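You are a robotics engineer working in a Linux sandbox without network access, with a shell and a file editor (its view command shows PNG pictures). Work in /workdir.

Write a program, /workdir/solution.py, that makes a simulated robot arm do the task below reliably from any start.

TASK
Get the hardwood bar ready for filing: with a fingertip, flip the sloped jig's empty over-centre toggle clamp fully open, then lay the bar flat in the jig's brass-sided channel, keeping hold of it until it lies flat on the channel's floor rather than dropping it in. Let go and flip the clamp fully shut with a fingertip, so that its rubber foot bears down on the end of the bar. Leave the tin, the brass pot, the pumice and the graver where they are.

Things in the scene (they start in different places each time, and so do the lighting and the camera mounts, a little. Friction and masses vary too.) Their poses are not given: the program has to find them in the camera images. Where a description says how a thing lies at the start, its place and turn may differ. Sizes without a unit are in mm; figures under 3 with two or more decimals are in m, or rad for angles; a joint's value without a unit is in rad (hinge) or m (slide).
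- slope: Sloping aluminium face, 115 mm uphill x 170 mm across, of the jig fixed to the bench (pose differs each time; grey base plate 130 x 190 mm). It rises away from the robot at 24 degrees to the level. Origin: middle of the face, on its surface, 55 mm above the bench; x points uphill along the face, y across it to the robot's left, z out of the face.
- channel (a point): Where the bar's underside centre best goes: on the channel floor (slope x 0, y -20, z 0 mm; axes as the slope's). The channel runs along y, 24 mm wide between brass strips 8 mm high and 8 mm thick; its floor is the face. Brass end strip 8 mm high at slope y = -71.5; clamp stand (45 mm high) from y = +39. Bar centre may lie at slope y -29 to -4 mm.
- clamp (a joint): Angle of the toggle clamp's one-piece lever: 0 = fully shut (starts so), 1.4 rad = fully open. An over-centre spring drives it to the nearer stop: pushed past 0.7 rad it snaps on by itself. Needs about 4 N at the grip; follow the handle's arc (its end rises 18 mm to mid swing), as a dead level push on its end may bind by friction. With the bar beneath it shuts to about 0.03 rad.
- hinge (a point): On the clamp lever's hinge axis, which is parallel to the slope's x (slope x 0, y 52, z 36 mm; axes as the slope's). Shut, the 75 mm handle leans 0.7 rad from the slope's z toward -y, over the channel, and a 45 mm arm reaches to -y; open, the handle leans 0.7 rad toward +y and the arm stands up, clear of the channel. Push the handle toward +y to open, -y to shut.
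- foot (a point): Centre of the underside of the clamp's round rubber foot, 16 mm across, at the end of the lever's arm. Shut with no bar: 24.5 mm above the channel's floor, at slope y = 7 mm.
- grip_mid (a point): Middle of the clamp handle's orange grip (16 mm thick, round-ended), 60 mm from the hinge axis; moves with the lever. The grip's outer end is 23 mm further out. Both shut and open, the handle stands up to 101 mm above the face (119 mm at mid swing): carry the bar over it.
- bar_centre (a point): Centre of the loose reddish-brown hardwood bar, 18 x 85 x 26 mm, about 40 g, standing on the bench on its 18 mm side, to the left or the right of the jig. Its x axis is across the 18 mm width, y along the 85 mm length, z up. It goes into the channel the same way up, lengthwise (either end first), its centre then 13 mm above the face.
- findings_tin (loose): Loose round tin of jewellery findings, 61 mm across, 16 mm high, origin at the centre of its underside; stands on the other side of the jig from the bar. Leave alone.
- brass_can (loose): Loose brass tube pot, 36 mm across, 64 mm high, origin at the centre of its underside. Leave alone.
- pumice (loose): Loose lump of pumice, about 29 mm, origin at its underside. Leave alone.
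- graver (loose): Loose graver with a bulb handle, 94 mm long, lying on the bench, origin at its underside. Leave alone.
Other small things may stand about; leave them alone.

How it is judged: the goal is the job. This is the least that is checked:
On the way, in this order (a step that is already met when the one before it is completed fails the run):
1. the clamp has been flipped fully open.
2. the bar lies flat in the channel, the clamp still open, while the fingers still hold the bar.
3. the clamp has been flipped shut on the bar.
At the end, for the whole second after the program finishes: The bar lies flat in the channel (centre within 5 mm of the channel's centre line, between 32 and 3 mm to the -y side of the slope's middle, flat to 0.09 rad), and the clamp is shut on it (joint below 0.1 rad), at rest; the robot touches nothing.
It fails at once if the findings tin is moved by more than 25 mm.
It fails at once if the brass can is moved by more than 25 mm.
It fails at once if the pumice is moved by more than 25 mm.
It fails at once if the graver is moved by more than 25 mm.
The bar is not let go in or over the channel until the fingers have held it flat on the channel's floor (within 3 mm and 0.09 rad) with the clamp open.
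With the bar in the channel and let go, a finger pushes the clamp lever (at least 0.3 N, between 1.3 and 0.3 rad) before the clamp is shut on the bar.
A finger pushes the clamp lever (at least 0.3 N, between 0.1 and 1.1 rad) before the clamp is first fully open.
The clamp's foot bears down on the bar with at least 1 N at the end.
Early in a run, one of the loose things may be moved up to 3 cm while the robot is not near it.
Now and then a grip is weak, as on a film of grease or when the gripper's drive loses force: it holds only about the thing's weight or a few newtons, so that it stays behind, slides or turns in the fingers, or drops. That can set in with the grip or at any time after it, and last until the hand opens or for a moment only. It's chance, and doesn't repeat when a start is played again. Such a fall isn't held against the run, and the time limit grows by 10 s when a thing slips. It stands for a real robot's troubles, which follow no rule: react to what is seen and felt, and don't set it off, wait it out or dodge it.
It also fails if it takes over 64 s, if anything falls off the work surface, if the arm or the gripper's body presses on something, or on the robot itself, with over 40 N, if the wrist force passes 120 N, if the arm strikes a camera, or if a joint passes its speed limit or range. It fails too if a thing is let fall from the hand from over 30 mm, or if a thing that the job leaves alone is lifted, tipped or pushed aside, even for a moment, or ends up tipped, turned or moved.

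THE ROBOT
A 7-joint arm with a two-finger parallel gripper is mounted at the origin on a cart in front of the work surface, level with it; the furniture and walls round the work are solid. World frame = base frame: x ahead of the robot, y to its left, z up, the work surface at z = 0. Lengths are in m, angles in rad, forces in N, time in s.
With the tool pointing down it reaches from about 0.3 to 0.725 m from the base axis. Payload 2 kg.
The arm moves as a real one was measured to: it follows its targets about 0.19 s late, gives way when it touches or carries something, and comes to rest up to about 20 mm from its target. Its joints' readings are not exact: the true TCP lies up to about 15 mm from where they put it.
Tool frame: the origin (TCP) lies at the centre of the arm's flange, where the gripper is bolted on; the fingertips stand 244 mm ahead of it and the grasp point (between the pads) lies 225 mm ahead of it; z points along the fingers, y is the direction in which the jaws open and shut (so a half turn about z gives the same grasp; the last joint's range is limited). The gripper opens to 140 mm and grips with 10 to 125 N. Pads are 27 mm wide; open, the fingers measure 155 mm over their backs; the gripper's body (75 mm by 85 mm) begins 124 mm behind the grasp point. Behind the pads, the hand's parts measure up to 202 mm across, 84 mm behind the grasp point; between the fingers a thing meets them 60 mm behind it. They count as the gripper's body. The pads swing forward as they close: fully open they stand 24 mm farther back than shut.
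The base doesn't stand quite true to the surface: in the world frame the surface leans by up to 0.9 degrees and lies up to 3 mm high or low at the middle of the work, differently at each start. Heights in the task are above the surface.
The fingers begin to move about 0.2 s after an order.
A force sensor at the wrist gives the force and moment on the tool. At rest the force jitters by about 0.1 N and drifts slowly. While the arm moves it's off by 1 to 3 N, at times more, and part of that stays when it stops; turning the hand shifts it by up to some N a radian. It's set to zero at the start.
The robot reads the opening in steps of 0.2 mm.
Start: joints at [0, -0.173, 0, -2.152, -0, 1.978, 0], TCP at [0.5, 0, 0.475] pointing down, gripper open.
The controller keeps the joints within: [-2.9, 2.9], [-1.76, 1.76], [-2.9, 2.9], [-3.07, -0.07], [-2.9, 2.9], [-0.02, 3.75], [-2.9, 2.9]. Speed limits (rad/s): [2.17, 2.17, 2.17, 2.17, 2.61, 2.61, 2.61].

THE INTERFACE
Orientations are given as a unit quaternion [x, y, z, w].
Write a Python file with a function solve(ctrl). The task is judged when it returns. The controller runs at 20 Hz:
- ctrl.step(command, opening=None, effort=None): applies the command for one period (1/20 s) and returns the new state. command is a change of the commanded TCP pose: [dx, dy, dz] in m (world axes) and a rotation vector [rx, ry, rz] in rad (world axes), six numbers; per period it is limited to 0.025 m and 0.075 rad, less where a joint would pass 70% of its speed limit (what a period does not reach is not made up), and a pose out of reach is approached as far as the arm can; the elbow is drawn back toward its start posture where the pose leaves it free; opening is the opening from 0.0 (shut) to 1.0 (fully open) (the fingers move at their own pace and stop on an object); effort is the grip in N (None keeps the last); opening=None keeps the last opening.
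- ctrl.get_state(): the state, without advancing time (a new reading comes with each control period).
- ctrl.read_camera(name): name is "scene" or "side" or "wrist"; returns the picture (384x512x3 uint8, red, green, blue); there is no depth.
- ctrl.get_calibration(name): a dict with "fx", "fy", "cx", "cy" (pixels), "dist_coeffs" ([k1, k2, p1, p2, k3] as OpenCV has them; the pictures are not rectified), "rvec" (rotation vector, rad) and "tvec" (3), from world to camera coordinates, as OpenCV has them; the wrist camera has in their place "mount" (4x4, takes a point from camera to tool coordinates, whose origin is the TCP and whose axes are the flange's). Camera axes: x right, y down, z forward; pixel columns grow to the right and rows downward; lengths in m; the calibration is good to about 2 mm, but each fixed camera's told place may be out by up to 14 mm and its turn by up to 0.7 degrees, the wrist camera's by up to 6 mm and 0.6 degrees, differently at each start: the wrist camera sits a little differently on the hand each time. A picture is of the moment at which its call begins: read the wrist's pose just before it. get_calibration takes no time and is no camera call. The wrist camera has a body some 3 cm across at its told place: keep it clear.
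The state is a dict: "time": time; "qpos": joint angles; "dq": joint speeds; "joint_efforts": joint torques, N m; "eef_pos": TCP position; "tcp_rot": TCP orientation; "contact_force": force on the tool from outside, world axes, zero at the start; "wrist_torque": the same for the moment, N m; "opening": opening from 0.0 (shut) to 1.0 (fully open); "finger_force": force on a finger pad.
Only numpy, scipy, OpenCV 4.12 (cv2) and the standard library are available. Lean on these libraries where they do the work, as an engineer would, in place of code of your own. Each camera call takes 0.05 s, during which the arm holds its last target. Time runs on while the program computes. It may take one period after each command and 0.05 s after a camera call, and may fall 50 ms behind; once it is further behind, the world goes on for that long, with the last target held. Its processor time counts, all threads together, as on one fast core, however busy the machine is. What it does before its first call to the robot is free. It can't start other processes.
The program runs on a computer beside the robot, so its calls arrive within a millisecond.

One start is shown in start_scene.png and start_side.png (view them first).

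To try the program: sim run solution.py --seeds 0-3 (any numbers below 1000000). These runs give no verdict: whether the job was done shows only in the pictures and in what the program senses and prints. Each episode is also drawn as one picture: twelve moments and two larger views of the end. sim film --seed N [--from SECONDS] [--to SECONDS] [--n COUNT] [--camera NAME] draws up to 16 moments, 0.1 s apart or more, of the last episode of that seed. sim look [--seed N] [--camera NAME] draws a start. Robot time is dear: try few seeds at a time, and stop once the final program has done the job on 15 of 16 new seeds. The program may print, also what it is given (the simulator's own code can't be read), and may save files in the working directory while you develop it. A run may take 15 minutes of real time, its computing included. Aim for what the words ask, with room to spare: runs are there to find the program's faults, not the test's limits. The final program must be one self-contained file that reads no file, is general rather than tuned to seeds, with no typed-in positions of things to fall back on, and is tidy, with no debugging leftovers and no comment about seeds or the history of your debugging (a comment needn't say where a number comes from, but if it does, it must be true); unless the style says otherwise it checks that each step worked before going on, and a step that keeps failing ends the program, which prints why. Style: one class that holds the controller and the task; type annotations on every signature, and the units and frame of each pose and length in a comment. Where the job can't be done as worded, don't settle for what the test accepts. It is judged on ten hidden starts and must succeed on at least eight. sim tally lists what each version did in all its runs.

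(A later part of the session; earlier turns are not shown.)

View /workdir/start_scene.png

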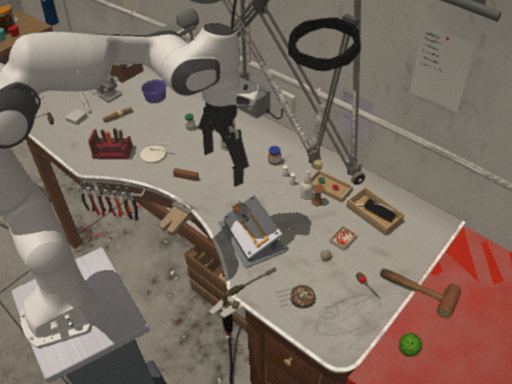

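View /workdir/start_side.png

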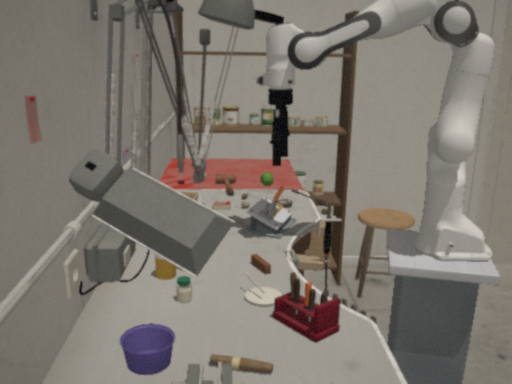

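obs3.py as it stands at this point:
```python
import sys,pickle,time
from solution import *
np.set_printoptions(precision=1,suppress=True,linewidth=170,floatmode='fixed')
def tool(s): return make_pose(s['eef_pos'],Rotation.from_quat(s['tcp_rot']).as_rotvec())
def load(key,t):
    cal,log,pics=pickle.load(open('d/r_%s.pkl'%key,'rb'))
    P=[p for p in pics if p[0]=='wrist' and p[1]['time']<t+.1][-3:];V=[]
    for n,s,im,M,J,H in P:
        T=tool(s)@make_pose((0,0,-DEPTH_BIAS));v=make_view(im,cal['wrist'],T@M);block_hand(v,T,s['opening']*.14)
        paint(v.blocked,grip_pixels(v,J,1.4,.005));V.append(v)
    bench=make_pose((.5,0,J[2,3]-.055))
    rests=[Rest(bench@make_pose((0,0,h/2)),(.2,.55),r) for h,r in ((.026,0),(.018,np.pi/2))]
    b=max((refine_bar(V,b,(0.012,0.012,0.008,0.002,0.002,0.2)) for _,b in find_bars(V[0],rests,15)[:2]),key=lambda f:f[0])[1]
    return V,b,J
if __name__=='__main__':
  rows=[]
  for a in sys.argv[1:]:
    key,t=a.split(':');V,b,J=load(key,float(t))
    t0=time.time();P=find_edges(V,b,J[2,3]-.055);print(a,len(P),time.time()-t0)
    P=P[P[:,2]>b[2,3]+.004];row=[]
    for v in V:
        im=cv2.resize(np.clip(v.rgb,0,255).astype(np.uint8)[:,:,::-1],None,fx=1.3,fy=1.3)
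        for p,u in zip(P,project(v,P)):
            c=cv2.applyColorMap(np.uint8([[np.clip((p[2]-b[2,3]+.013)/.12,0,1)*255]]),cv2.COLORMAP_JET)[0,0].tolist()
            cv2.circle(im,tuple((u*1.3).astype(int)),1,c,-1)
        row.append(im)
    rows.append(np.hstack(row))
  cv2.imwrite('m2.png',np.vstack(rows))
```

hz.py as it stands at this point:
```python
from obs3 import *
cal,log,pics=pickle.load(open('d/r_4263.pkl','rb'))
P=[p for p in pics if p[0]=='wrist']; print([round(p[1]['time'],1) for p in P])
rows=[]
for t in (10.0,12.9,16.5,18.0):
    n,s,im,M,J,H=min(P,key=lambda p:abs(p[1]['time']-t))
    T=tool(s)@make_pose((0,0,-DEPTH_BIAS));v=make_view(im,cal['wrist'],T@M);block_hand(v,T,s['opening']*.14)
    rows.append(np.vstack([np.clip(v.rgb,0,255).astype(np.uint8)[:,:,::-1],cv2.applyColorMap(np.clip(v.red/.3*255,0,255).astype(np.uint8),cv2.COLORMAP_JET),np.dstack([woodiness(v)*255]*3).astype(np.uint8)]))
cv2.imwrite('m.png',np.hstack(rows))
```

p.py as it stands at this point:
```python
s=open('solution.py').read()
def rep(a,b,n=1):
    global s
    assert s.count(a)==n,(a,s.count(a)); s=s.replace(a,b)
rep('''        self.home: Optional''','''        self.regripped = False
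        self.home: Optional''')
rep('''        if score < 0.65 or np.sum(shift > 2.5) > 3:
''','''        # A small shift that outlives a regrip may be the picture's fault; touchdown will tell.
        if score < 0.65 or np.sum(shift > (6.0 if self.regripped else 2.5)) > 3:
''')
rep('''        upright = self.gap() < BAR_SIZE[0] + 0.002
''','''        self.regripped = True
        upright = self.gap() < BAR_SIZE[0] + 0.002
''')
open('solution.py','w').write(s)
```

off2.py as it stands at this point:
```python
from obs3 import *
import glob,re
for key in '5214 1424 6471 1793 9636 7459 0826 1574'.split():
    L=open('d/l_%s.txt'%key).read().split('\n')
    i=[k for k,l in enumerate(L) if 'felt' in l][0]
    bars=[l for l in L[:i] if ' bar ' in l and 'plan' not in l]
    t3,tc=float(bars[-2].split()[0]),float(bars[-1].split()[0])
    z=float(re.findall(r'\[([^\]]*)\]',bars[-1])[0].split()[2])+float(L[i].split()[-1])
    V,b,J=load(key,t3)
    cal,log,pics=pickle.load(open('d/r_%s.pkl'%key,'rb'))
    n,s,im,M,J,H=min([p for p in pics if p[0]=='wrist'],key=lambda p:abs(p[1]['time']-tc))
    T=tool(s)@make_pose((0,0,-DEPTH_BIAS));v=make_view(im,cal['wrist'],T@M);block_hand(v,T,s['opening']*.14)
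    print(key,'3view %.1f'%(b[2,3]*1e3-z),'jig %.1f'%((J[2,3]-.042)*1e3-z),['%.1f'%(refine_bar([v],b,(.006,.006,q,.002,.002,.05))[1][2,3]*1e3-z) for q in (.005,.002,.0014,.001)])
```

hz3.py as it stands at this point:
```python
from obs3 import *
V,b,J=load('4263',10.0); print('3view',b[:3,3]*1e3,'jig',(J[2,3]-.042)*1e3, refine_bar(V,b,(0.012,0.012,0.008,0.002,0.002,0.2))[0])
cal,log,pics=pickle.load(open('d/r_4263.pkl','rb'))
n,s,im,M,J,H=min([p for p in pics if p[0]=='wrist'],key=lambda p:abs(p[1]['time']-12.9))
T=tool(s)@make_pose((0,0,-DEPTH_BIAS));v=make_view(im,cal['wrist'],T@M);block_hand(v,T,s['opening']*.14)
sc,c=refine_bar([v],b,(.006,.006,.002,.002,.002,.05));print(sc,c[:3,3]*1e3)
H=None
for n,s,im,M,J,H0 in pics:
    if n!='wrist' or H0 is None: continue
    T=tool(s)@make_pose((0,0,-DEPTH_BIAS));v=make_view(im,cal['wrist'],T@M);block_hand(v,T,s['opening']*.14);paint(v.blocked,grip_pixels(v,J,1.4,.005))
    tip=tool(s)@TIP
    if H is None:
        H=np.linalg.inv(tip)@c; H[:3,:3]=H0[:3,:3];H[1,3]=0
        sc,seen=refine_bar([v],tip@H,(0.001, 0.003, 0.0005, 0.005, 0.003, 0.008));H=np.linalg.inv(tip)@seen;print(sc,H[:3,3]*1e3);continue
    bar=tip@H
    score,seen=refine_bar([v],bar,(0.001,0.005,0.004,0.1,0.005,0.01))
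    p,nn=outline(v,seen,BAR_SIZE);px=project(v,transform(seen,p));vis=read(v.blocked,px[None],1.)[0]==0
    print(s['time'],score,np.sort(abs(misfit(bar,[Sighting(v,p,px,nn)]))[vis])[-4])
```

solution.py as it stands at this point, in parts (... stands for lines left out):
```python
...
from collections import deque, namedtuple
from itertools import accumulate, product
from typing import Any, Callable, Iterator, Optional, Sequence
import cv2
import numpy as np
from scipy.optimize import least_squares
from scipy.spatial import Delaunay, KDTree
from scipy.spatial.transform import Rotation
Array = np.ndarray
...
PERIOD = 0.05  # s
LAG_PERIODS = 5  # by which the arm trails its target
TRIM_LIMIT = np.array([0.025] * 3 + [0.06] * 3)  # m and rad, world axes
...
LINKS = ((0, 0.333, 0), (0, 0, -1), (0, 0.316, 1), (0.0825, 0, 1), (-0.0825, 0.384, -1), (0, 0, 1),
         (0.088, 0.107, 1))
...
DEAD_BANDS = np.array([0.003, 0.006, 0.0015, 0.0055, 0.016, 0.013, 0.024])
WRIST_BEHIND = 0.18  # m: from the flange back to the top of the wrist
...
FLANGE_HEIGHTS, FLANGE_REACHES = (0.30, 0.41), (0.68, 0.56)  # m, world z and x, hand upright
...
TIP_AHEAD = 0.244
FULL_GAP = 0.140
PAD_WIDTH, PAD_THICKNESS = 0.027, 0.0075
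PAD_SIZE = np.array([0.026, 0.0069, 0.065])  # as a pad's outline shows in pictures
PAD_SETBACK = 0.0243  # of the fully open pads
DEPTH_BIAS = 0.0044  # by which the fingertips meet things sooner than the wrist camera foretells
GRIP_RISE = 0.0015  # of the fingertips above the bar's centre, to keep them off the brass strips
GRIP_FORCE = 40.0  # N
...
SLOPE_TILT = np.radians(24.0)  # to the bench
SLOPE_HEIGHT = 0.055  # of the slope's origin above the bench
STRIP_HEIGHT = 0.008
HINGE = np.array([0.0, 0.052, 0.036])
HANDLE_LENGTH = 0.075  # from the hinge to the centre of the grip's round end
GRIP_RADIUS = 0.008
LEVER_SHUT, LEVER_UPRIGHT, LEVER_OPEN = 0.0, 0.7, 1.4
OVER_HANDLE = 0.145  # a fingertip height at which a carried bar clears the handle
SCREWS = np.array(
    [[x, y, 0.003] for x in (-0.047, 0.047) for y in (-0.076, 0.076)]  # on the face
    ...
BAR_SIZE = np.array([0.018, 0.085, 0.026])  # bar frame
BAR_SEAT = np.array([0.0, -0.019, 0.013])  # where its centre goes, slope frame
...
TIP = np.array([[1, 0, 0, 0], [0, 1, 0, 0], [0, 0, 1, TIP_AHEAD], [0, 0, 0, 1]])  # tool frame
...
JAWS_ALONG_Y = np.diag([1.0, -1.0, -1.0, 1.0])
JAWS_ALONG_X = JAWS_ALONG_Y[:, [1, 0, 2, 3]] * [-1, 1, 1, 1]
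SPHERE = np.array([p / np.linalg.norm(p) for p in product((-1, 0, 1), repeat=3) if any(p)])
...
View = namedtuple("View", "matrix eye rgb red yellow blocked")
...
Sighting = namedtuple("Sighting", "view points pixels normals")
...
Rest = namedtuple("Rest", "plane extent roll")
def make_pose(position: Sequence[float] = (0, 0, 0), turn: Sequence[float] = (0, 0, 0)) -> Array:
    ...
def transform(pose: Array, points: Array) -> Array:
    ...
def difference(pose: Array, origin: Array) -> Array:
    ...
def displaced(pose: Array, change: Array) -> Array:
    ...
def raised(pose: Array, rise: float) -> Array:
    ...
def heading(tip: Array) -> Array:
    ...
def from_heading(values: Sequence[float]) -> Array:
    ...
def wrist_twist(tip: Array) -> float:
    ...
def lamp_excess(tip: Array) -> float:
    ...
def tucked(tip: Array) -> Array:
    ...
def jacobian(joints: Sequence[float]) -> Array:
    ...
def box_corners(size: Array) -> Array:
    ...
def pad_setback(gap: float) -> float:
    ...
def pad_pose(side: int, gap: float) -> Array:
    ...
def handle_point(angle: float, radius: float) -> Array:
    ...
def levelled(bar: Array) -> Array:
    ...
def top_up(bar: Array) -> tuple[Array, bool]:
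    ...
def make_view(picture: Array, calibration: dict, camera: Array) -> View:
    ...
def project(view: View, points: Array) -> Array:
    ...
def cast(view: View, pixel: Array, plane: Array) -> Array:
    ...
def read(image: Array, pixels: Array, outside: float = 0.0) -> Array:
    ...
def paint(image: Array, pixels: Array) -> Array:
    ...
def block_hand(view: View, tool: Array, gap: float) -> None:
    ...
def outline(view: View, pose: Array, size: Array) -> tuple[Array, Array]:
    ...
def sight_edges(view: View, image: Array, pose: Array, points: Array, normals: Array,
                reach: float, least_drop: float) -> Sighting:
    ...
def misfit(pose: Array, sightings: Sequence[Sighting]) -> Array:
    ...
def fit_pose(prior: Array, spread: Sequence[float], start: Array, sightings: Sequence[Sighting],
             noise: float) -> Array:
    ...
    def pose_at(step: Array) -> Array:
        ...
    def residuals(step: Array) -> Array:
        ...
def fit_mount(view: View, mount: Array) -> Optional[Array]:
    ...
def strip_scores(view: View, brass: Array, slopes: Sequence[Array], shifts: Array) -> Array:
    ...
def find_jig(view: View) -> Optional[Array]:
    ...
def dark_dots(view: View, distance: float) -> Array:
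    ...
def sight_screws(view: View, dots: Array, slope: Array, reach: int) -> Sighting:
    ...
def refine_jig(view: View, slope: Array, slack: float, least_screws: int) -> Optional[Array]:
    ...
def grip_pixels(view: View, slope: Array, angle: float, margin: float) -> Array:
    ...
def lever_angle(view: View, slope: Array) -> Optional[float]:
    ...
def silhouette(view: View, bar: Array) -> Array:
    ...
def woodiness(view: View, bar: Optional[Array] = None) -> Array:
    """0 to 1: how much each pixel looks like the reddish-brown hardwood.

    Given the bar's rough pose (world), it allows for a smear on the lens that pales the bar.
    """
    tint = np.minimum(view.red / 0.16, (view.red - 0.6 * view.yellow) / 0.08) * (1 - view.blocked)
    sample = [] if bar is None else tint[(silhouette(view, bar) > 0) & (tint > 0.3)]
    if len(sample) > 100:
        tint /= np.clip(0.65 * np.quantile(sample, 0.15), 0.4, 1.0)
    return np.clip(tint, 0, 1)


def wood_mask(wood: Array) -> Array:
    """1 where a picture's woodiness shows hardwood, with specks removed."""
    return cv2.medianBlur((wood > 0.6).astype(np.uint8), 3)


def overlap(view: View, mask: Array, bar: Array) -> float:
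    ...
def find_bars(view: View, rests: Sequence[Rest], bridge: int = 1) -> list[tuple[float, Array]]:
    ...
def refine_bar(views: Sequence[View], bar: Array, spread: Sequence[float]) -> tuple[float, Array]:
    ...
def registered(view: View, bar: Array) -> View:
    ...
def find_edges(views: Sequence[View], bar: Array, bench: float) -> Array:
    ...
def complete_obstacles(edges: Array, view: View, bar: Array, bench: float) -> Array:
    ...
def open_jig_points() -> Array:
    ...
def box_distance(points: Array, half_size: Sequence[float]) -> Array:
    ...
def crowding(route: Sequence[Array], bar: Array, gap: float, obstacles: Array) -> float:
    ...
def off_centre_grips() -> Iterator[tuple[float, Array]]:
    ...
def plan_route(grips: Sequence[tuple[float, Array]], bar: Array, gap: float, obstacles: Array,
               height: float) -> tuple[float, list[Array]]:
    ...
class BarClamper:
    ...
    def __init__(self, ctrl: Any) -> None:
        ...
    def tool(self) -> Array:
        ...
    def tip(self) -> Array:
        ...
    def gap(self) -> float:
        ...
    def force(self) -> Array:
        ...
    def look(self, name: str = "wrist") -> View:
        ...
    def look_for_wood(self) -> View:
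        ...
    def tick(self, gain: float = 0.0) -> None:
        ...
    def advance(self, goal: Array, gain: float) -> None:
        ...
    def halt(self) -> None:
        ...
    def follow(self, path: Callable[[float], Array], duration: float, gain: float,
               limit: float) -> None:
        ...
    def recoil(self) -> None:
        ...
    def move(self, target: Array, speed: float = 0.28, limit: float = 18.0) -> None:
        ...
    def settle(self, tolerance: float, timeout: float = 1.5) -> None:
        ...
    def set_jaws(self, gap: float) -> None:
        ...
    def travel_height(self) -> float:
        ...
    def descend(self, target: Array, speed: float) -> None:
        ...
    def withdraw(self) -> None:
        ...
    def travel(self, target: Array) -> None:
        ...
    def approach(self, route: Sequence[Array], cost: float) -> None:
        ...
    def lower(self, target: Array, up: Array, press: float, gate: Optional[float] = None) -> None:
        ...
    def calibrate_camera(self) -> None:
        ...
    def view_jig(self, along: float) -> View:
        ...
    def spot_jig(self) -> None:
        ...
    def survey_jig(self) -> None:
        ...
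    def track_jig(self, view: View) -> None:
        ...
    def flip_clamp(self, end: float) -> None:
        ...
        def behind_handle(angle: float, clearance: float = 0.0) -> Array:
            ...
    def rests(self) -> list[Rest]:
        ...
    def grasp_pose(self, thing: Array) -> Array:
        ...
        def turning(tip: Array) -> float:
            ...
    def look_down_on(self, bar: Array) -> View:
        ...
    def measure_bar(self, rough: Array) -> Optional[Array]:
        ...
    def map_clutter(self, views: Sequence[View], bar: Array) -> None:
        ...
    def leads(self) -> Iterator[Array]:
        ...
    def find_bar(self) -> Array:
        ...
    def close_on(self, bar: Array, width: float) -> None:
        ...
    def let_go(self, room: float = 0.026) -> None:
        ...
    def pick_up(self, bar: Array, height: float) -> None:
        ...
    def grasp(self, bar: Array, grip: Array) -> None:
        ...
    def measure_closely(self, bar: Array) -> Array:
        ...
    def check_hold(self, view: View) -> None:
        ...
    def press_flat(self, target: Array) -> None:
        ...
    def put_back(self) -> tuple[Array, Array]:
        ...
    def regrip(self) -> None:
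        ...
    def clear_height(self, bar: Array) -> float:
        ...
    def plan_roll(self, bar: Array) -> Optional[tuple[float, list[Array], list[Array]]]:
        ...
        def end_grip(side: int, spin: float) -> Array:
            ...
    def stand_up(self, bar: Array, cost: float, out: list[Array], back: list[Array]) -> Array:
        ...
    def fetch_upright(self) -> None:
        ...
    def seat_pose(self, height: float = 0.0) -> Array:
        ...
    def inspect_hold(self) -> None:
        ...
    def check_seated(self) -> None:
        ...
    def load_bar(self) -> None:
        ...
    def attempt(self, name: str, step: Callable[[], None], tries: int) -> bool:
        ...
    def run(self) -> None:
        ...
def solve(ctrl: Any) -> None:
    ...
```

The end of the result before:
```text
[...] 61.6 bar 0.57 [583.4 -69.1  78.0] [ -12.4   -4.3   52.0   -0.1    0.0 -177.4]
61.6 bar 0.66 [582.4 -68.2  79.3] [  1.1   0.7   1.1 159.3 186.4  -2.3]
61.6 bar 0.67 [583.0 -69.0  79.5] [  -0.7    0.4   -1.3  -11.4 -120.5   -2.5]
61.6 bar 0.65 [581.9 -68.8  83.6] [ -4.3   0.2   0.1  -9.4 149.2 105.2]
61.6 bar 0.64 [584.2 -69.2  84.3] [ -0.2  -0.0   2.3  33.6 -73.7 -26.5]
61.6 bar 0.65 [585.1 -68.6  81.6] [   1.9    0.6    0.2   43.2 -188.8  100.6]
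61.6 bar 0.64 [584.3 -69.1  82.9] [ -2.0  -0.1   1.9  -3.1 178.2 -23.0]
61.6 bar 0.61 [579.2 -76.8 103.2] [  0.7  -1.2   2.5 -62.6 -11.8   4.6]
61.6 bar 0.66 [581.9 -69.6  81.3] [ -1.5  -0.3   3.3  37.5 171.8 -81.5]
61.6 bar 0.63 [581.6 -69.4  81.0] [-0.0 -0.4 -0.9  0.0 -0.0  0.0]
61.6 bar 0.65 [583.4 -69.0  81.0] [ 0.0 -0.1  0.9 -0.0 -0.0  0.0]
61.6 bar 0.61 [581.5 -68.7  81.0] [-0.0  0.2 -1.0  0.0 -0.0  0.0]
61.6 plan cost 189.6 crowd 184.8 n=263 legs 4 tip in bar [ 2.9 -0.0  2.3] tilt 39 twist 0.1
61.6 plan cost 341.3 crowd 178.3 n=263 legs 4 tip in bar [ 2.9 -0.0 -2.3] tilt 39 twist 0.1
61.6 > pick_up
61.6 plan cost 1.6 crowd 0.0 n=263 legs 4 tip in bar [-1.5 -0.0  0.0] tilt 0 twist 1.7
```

```bash
cd /workdir; cat > hz.py <<'E'
from obs3 import *
cal,log,pics=pickle.load(open('d/r_4263.pkl','rb'))
P=[p for p in pics if p[0]=='wrist']; print([round(p[1]['time'],1) for p in P])
rows=[]
J_=lambda x,m:cv2.applyColorMap(np.clip(x/m*255,0,255).astype(np.uint8),cv2.COLORMAP_JET)
for t in (19.6,26.7,28.8):
    n,s,im,M,J,H=min(P,key=lambda p:abs(p[1]['time']-t))
    T=tool(s)@make_pose((0,0,-DEPTH_BIAS));v=make_view(im,cal['wrist'],T@M);block_hand(v,T,s['opening']*.14);paint(v.blocked,grip_pixels(v,J,1.4,.005))
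    bar=J@make_pose(BAR_SEAT) if H is None else tool(s)@TIP@H
    u=project(v,bar[:3,3]).astype(int)
    c=lambda x:cv2.resize(x[max(u[1]-70,0):max(u[1]-70,0)+140,u[0]-50:u[0]+50],None,fx=4,fy=4,interpolation=cv2.INTER_NEAREST)
    g=lambda x:np.dstack([x*255]*3).astype(np.uint8)
    rows.append(np.hstack([c(np.clip(v.rgb,0,255).astype(np.uint8)[:,:,::-1]),c(J_(v.red,.3)),c(J_(v.yellow,.4)),c(g(woodiness(v))),c(g(woodiness(v,bar)))]))
    if t>26 and t<27:
        for dy in (-20,0,15): 
            print(np.round(v.red[u[1]+dy,u[0]-20:u[0]+20]*100).astype(int));print(np.round(v.yellow[u[1]+dy,u[0]-20:u[0]+20]*100).astype(int));print()
cv2.imwrite('m.png',np.vstack(rows))
E
python hz.py
```

View /workdir/m.png

```text
[0.0, 0.1, 1.1, 6.7, 8.3, 9.2, 10.0, 13.1, 14.8, 16.5, 18.0, 19.6, 22.6, 26.7, 26.7, 28.8, 29.6, 30.5, 35.4, 41.3, 42.0, 42.9, 46.6, 52.5, 53.2, 54.1, 57.7, 59.8, 60.7, 61.6]
[12 12 12 12 11 11 11 11 10 10 11 10 10  9  8  8  8  8  8  8  8  8  7  8  7  7  6  6  7  7  8  7  7  7  7  6  6  6  6  6]
[12 12 11 10 10  9  8  8  8  8  7  7  6  6  4  4  4  3  3  3  2  2  2  2  2  2  2  1  0  1  2  2  3  2  1  1  1  0  0  0]

[30 30 30 30 30 30 29 29 28 28 28 27 27 27 26 25 26 26 25 25 24 24 24 24 24 23 23 22 22 22 23 23 22 21 22 22 22 22 22 22]
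[16 16 16 15 15 15 14 14 14 14 13 12 12 12 12 12 11 11 11 11 11 11 10 10  9  9  8  8  8  8  7  7  8  7  7  7  7  7  8  7]

[20 19 20 20 19 20 20 20 20 19 19 19 19 19 19 19 19 19 19 19 19 19 19 19 19 19 19 19 19 19 18 19 19 19 18 19 18 18 18 19]
[46 46 45 45 45 44 44 44 43 43 43 43 42 42 41 41 41 41 40 39 39 38 38 37 36 36 36 35 35 35 34 34 34 34 33 33 33 33 33 33]
```

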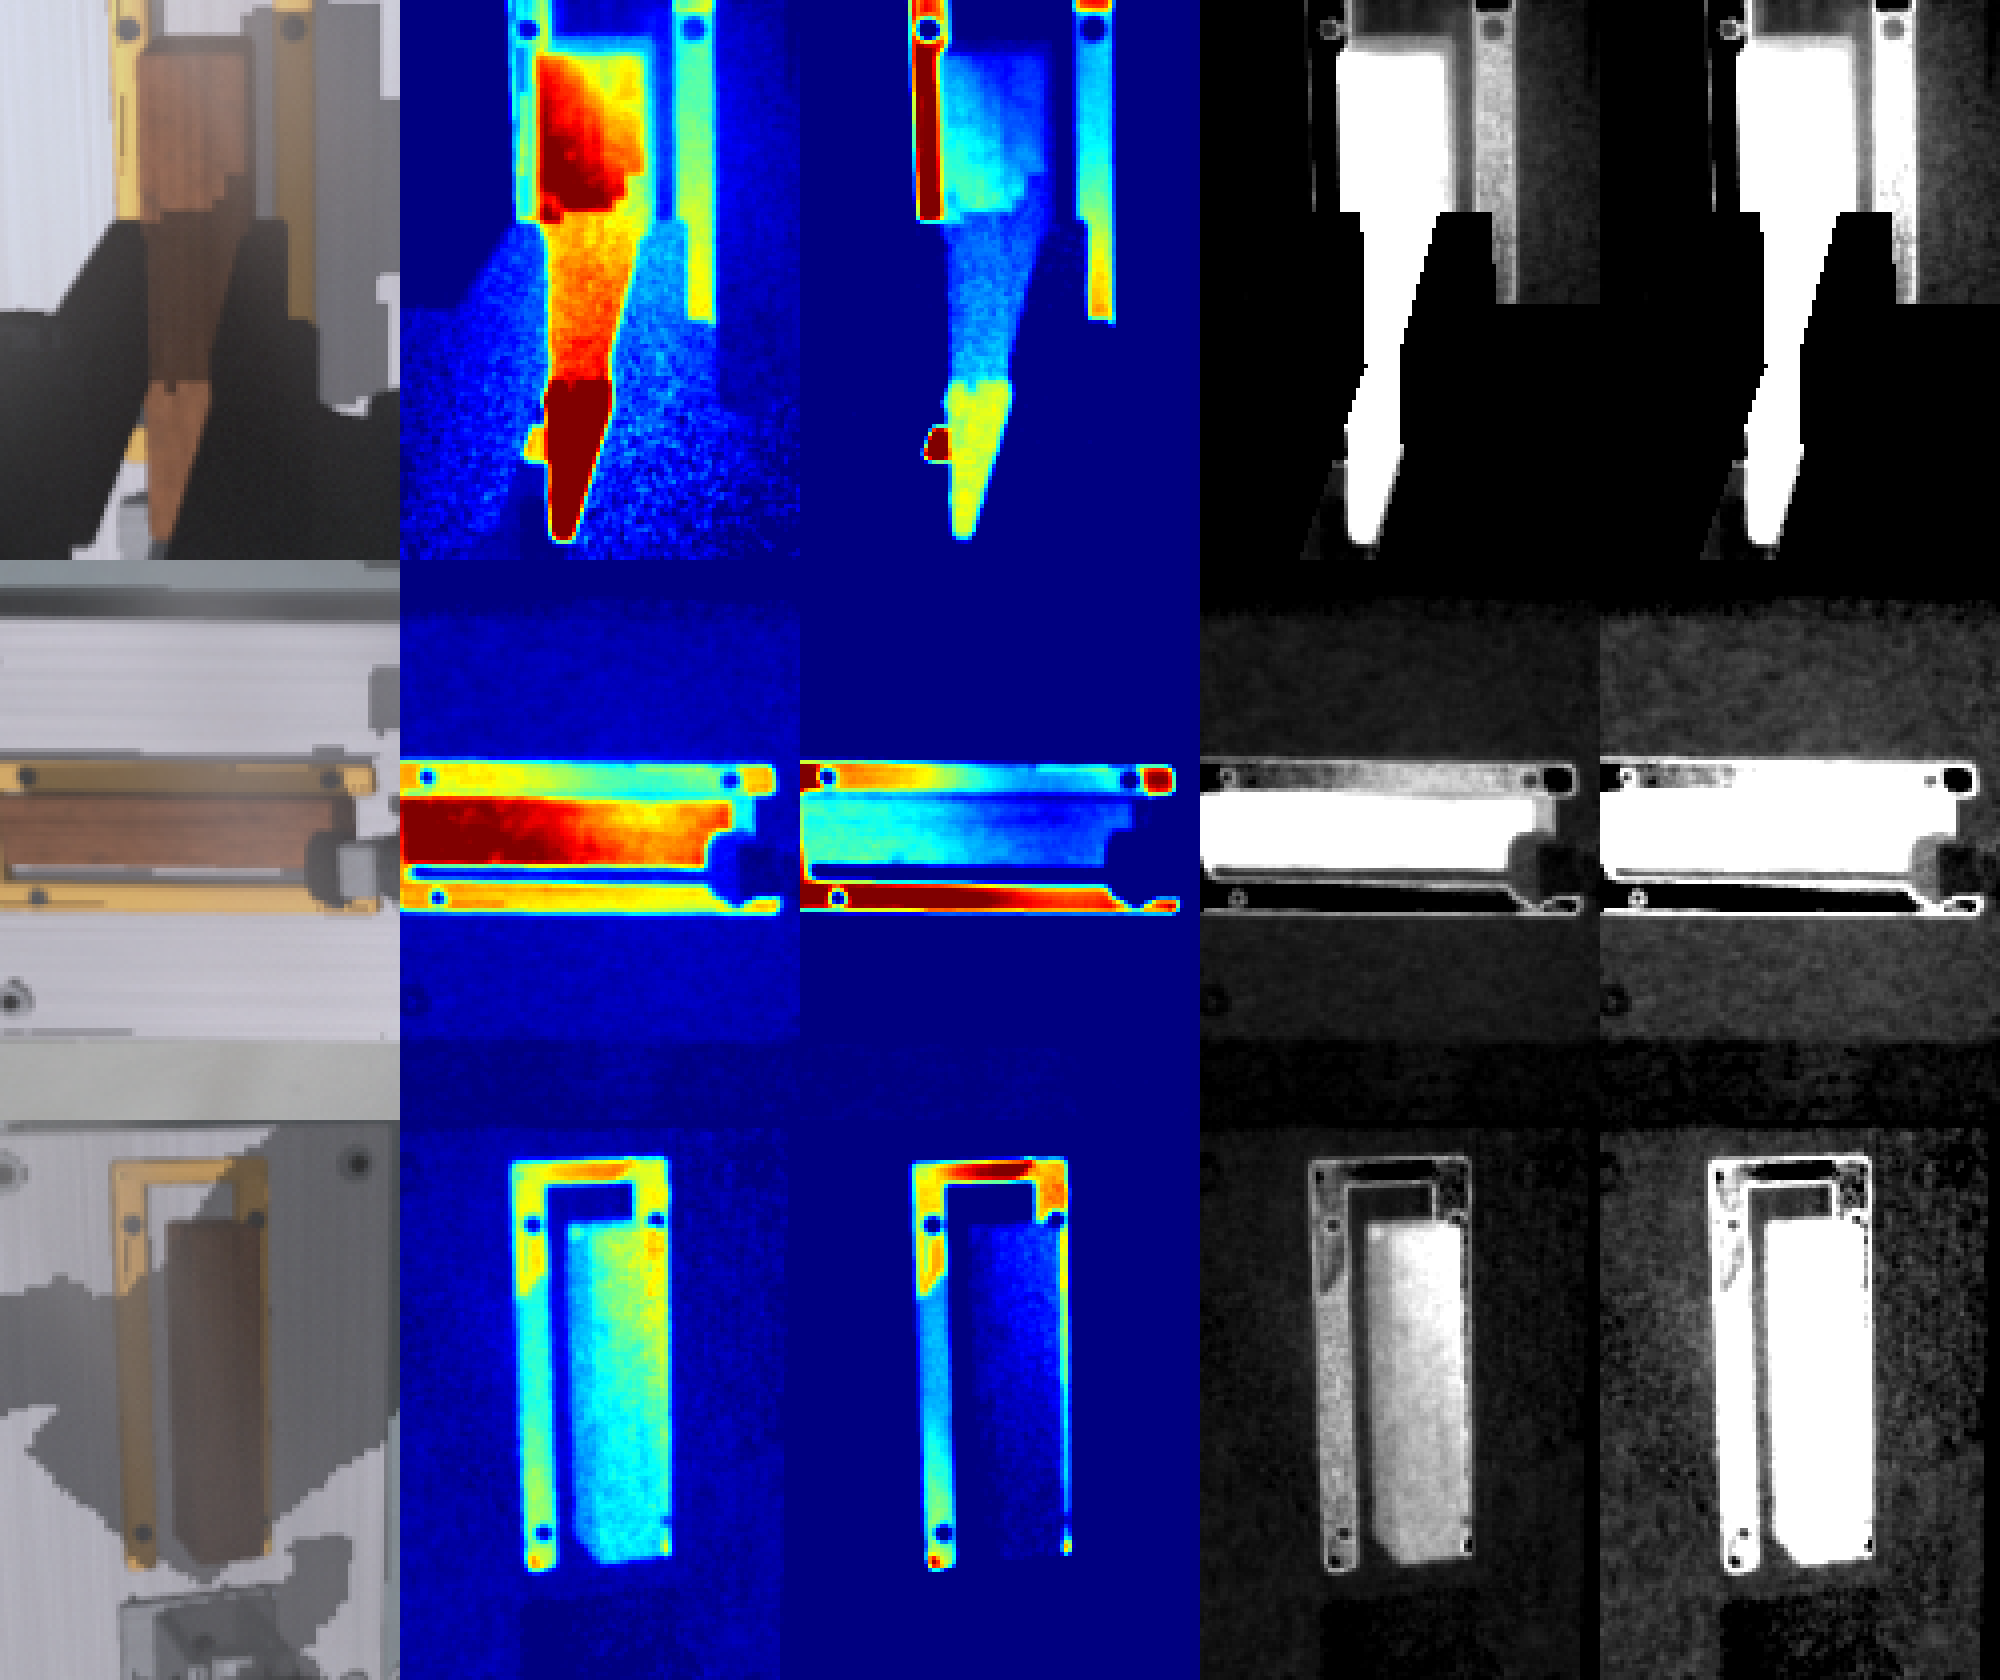

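```bash
cd /workdir; cat > hz4.py <<'E'
from obs3 import *
import glob,os
np.set_printoptions(precision=2)
for f in sorted(glob.glob('d/r_*.pkl'),key=os.path.getmtime)[::-1]:
    try: cal,log,pics=pickle.load(open(f,'rb'))
    except Exception: continue
    if len(pics[0])!=6: continue
    P=[p for p in pics if p[0]=='wrist']
    k=[i for i in range(1,len(P)) if P[i][5] is None and P[i-1][5] is not None and P[i][1]['opening']<.2]
    if not k: continue
    n,s,im,M,J,H=P[k[-1]+1] if k[-1]+1<len(P) else P[k[-1]]
    T=tool(s)@make_pose((0,0,-DEPTH_BIAS));v=make_view(im,cal['wrist'],T@M);block_hand(v,T,s['opening']*.14)
    def samp(xs,z,ys=np.linspace(-.05,.0,20)):
        u=project(v,transform(J,np.array([[x,y,z] for x in xs for y in ys])))[None]
        return read(v.red,u)[0],read(v.yellow,u)[0]
    w=samp((-.004,-.001),.026);b=samp((-.016,.017),.008);a=samp((-.035,.035),0)
    bar=J@make_pose(BAR_SEAT);sh=silhouette(v,bar);ring=(cv2.dilate(sh,np.ones((61,61)))>sh)&(v.blocked==0)
    o=np.median(v.red[ring]),np.median(v.yellow[ring])
    q=lambda x:np.quantile(x,(.1,.9))
    print(f[4:8],'wood',np.median(w,1),'brass',np.median(b,1),'ring',np.array(o),'r-.6y',q(w[0]-.6*w[1]),q(b[0]-.6*b[1]),'local r-.8y',q(w[0]-o[0]-.8*(w[1]-o[1])),q(b[0]-o[0]-.8*(b[1]-o[1])),'%.2f'%refine_bar([v],bar,(0.004, 0.006, 0.002, 0.02, 0.02, 0.05))[0])
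E
python hz4.py
```

```text
4263 wood [0.29 0.14] brass [0.19 0.29] ring [ 0.02 -0.05] r-.6y [0.18 0.21] [-0.04  0.06] local r-.8y [0.10 0.12] [-0.19 -0.02] 0.56
6566 wood [0.39 0.30] brass [0.18 0.56] ring [ 0.00 -0.07] r-.6y [0.21 0.22] [-0.17 -0.15] local r-.8y [0.09 0.11] [-0.34 -0.31] 0.88
8761 wood [0.39 0.28] brass [0.21 0.49] ring [-0.03 -0.06] r-.6y [0.21 0.23] [-0.12 -0.06] local r-.8y [0.14 0.16] [-0.24 -0.17] 0.87
9950 wood [0.38 0.28] brass [0.21 0.53] ring [-0.01 -0.04] r-.6y [0.21 0.22] [-0.12 -0.10] local r-.8y [0.13 0.14] [-0.25 -0.22] 0.90
7450 wood [0.39 0.29] brass [0.20 0.55] ring [ 0.00 -0.03] r-.6y [0.21 0.23] [-0.16 -0.10] local r-.8y [0.12 0.14] [-0.30 -0.23] 0.93
4784 wood [0.38 0.27] brass [0.19 0.55] ring [-0.02 -0.05] r-.6y [0.21 0.23] [-0.17 -0.10] local r-.8y [0.14 0.16] [-0.30 -0.22] 0.87
2443 wood [0.38 0.28] brass [0.20 0.57] ring [ 0.02 -0.05] r-.6y [0.20 0.22] [-0.15 -0.08] local r-.8y [0.08 0.10] [-0.33 -0.24] 0.86
9636 wood [0.32 0.20] brass [0.23 0.47] ring [-0.01 -0.00] r-.6y [0.19 0.21] [-0.06 -0.05] local r-.8y [0.16 0.17] [-0.15 -0.13] 0.88
1793 wood [0.39 0.29] brass [0.19 0.55] ring [-0.01 -0.04] r-.6y [0.20 0.22] [-0.15 -0.13] local r-.8y [0.12 0.14] [-0.28 -0.25] 0.89
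1424 wood [0.39 0.30] brass [0.17 0.55] ring [-0.02 -0.04] r-.6y [0.20 0.23] [-0.20 -0.12] local r-.8y [0.13 0.16] [-0.33 -0.23] 0.88
6471 wood [0.38 0.27] brass [0.20 0.55] ring [-0.02 -0.05] r-.6y [0.21 0.22] [-0.18 -0.10] local r-.8y [0.13 0.15] [-0.32 -0.23] 0.87
5214 wood [0.41 0.29] brass [0.11 0.56] ring [-0.04 -0.07] r-.6y [0.23 0.24] [-0.35 -0.12] local r-.8y [0.15 0.17] [-0.49 -0.24] 0.88
1574 wood [0.32 0.21] brass [0.15 0.44] ring [-0.03 -0.03] r-.6y [0.19 0.21] [-0.17 -0.05] local r-.8y [0.15 0.17] [-0.27 -0.11] 0.88
4247 wood [0.37 0.26] brass [0.19 0.52] ring [-0.01 -0.06] r-.6y [0.21 0.23] [-0.19 -0.10] local r-.8y [0.12 0.14] [-0.35 -0.23] 0.95
3241 wood [0.39 0.27] brass [0.19 0.51] ring [-0.04 -0.05] r-.6y [0.22 0.24] [-0.14 -0.08] local r-.8y [0.17 0.19] [-0.24 -0.17] 0.95
9200 wood [0.29 0.16] brass [0.17 0.37] ring [ 0.01 -0.03] r-.6y [0.19 0.20] [-0.08 -0.02] local r-.8y [0.12 0.14] [-0.20 -0.11] 0.97
9384 wood [0.38 0.28] brass [0.18 0.52] ring [ 0.00 -0.03] r-.6y [0.20 0.22] [-0.14 -0.11] local r-.8y [0.12 0.14] [-0.27 -0.23] 0.93
7190 wood [0.39 0.29] brass [0.14 0.55] ring [-0.02 -0.06] r-.6y [0.21 0.22] [-0.24 -0.10] local r-.8y [0.12 0.14] [-0.38 -0.23] 0.95
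9259 wood [0.34 0.24] brass [0.22 0.53] ring [-0.02 -0.04] r-.6y [0.19 0.21] [-0.11 -0.09] local r-.8y [0.12 0.15] [-0.24 -0.20] 0.92
```

```bash
cd /workdir; cat > hz5.py <<'E'
from obs3 import *
import glob,os,solution
def mk(k,nrm):
    def woodiness(view,bar=None):
        tint=view.red/0.16; hue=np.clip((view.red-k*view.yellow)/nrm,0,1)*(1-view.blocked)
        sample=[] if bar is None else tint[(silhouette(view,bar)>0)&(tint>.3)&(hue>.6)]
        if len(sample)>100: tint/=np.clip(.65*np.quantile(sample,.15),.4,1)
        return np.clip(tint,0,hue)
    return woodiness
S=[];Hh=[]
for f in sorted(glob.glob('d/r_*.pkl'),key=os.path.getmtime)[::-1]:
    try: cal,log,pics=pickle.load(open(f,'rb'))
    except Exception: continue
    if len(pics[0])!=6: continue
    P=[p for p in pics if p[0]=='wrist']
    def V(p):
        n,s,im,M,J,H=p;T=tool(s)@make_pose((0,0,-DEPTH_BIAS));v=make_view(im,cal['wrist'],T@M);block_hand(v,T,s['opening']*.14);paint(v.blocked,grip_pixels(v,J,1.4,.005));return v
    k=[i for i in range(1,len(P)) if P[i][5] is None and P[i-1][5] is not None and P[i][1]['opening']<.2]
    if not k: continue
    i=k[-1];S.append((V(P[i+1]),P[i+1][4]@make_pose(BAR_SEAT)))
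    Hh.append([(V(p),tool(p[1])@TIP@p[5]) for p in P[i-4:i-1]])
    if f[4:8]=='4263': X=[(V(p),p[4]@make_pose(BAR_SEAT)) for p in P if 28<p[1]['time']<31]
for k,nrm in ((.6,.08),(.8,.06),(.9,.06),(1.,.06),(1,.04)):
    solution.woodiness=mk(k,nrm);print(k,nrm)
    R=[refine_bar([v],b,(0.004, 0.006, 0.002, 0.02, 0.02, 0.05)) for v,b in S+X]
    print(' seat',*['%.0f/%.0f'%(r[0]*100,difference(np.linalg.inv(b)@r[1],np.eye(4))[5]*1e3) for r,(v,b) in zip(R,S+X)])
    out=[]
    for h in Hh[:13]:
        sc=[];sh=[]
        for v,bar in h:
            score,seen=refine_bar([v],bar,(0.001,0.005,0.004,0.1,0.005,0.01))
            p,nn=outline(v,seen,BAR_SIZE);px=project(v,transform(seen,p));vis=read(v.blocked,px[None],1.)[0]==0
            sc.append(score);sh.append(np.sort(abs(misfit(bar,[Sighting(v,p,px,nn)]))[vis])[-4])
        out.append('%.0f/%.1f'%(min(sc)*100,max(sh)))
    print(' hold',*out)
E
python hz5.py
```

```text
0.6 0.08
 seat 80/15 88/6 87/9 90/5 93/6 87/15 86/19 88/15 89/4 88/6 87/14 88/8 88/14 95/5 95/8 97/5 93/7 95/6 92/9 81/4 83/9 86/2
 hold 78/0.4 93/1.9 91/0.7 91/0.3 94/0.6 92/0.6 94/0.6 93/0.4 93/0.8 84/0.5 93/0.7 93/0.2 94/2.3
0.8 0.06
 seat 87/20 88/7 86/7 90/6 93/5 86/11 86/17 88/11 88/7 87/7 87/7 87/6 88/6 94/4 94/8 96/5 92/6 93/11 91/9 92/4 85/14 92/2
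 hold 87/0.4 93/1.8 91/0.7 94/0.3 94/0.4 92/0.5 93/1.0 93/0.8 93/1.0 84/0.4 93/0.7 93/0.2 93/2.3
0.9 0.06
 seat 89/20 87/7 86/9 86/7 90/8 86/8 85/13 87/8 87/8 86/7 86/7 86/6 87/8 93/4 92/8 95/5 91/6 91/11 91/6 95/3 93/13 94/2
 hold 91/0.4 93/1.8 91/0.7 95/0.3 94/0.4 92/0.7 94/1.3 93/0.9 92/0.9 84/0.5 93/0.7 92/0.3 93/2.3
1.0 0.06
 seat 91/22 85/7 85/8 85/6 88/8 84/9 84/9 87/10 86/8 85/5 84/4 84/6 87/7 92/4 92/8 95/8 90/3 89/12 89/5 96/10 94/13 94/2
 hold 91/0.4 93/1.8 90/0.7 95/0.3 92/0.4 92/0.7 94/1.3 93/0.8 92/0.9 84/0.5 92/0.6 92/0.2 92/2.3
1 0.04
 seat 89/21 86/7 86/9 85/6 89/8 85/9 85/9 87/7 86/8 85/5 85/5 84/7 87/7 93/4 92/8 95/6 90/3 90/11 90/5 93/10 91/14 93/2
 hold 92/0.4 93/1.8 91/0.7 95/0.3 93/0.5 92/0.7 94/1.3 93/0.9 92/0.9 84/0.5 92/0.6 92/0.3 93/2.3
```

```bash
cd /workdir; cp solution.py v25.py; cat > p.py <<'E'
s=open('solution.py').read()
a=s.index("    tint = np.minimum(view.red / 0.16"); b=s.index("def wood_mask")
s=s[:a]+'''    unlike_brass = np.clip((view.red - 0.85 * view.yellow) / 0.06, 0, 1) * (1 - view.blocked)
    full_red = 0.16
    if bar is not None:
        sample = view.red[(silhouette(view, bar) > 0) & (view.red > 0.05) & (unlike_brass > 0.6)]
        if len(sample) > 100:
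            full_red = float(np.clip(0.65 * np.quantile(sample, 0.15), 0.065, full_red))
    return np.clip(view.red / full_red, 0, unlike_brass)


'''+s[b:]
open('solution.py','w').write(s)
E
python p.py; awk 'length>100' solution.py; python off2.py; python hz3.py; ls; ls d | sed 's/[0-9]\+/N/g' | sort | uniq -c
```

```text
5214 3view -4.3 jig -1.3 ['-2.1', '-3.1', '-4.5', '-4.4']
1424 3view 0.8 jig 5.0 ['0.4', '0.4', '0.5', '0.6']
6471 3view -2.1 jig 2.1 ['0.7', '0.3', '-0.1', '-0.6']
1793 3view -1.9 jig -0.2 ['-0.0', '-0.2', '-0.5', '-0.8']
9636 3view -1.2 jig 2.6 ['-0.3', '-0.5', '-0.6', '-0.7']
7459 3view -2.4 jig -1.4 ['-0.4', '-0.7', '-1.0', '-1.4']
0826 3view 1.3 jig -4.6 ['0.4', '0.5', '0.6', '0.8']
1574 3view 1.9 jig -2.8 ['1.1', '1.2', '1.3', '1.5']
3view [575.1 292.8  21.2] jig 25.54187049835422 0.9005668445833863
0.9463296398891967 [572.7 295.8  21.7]
0.9420529801324503 [-0.1  0.1  0.8]
16.4917 0.9182156133828996 0.1048348887317906
18.0417 0.9478010686395396 0.31067388148054365
19.5917 0.9062129006727345 0.4228206356040219
22.5917 0.8389676481279534 0.3066516298659105
col.py
d
dev.py
fr.py
go.sh
hook.py
hz.py
hz2.py
hz3.py
hz4.py
hz5.py
ident.py
ident2.py
inj.py
looks
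m.png
m2.png
m3.png
m6.png
meas.py
o2a.txt
obs.py
obs2.py
obs3.py
obs4.py
off.py
off2.py
off3.py
off4.py
off5.py
off6.py
old10.py
old18.py
p.py
pics
pot.py
probe.py
probe2.py
probe3.py
scan.py
scan2.py
scan3.py
scan4.py
scan5.py
show.py
solution.py
st.py
start_scene.png
start_side.png
t1.py
t10.py
t2.py
t3.py
t4.py
t5.py
t6.py
t7.py
t8.py
t9.py
task.py
tr.py
v24.py
v25.py
vis.py
      8 f_N.pkl
     22 l_N.txt
      1 lamps.pkl
      1 probe.pkl
     23 r_N.pkl
      1 v_scene.pkl
      1 v_side.pkl
```

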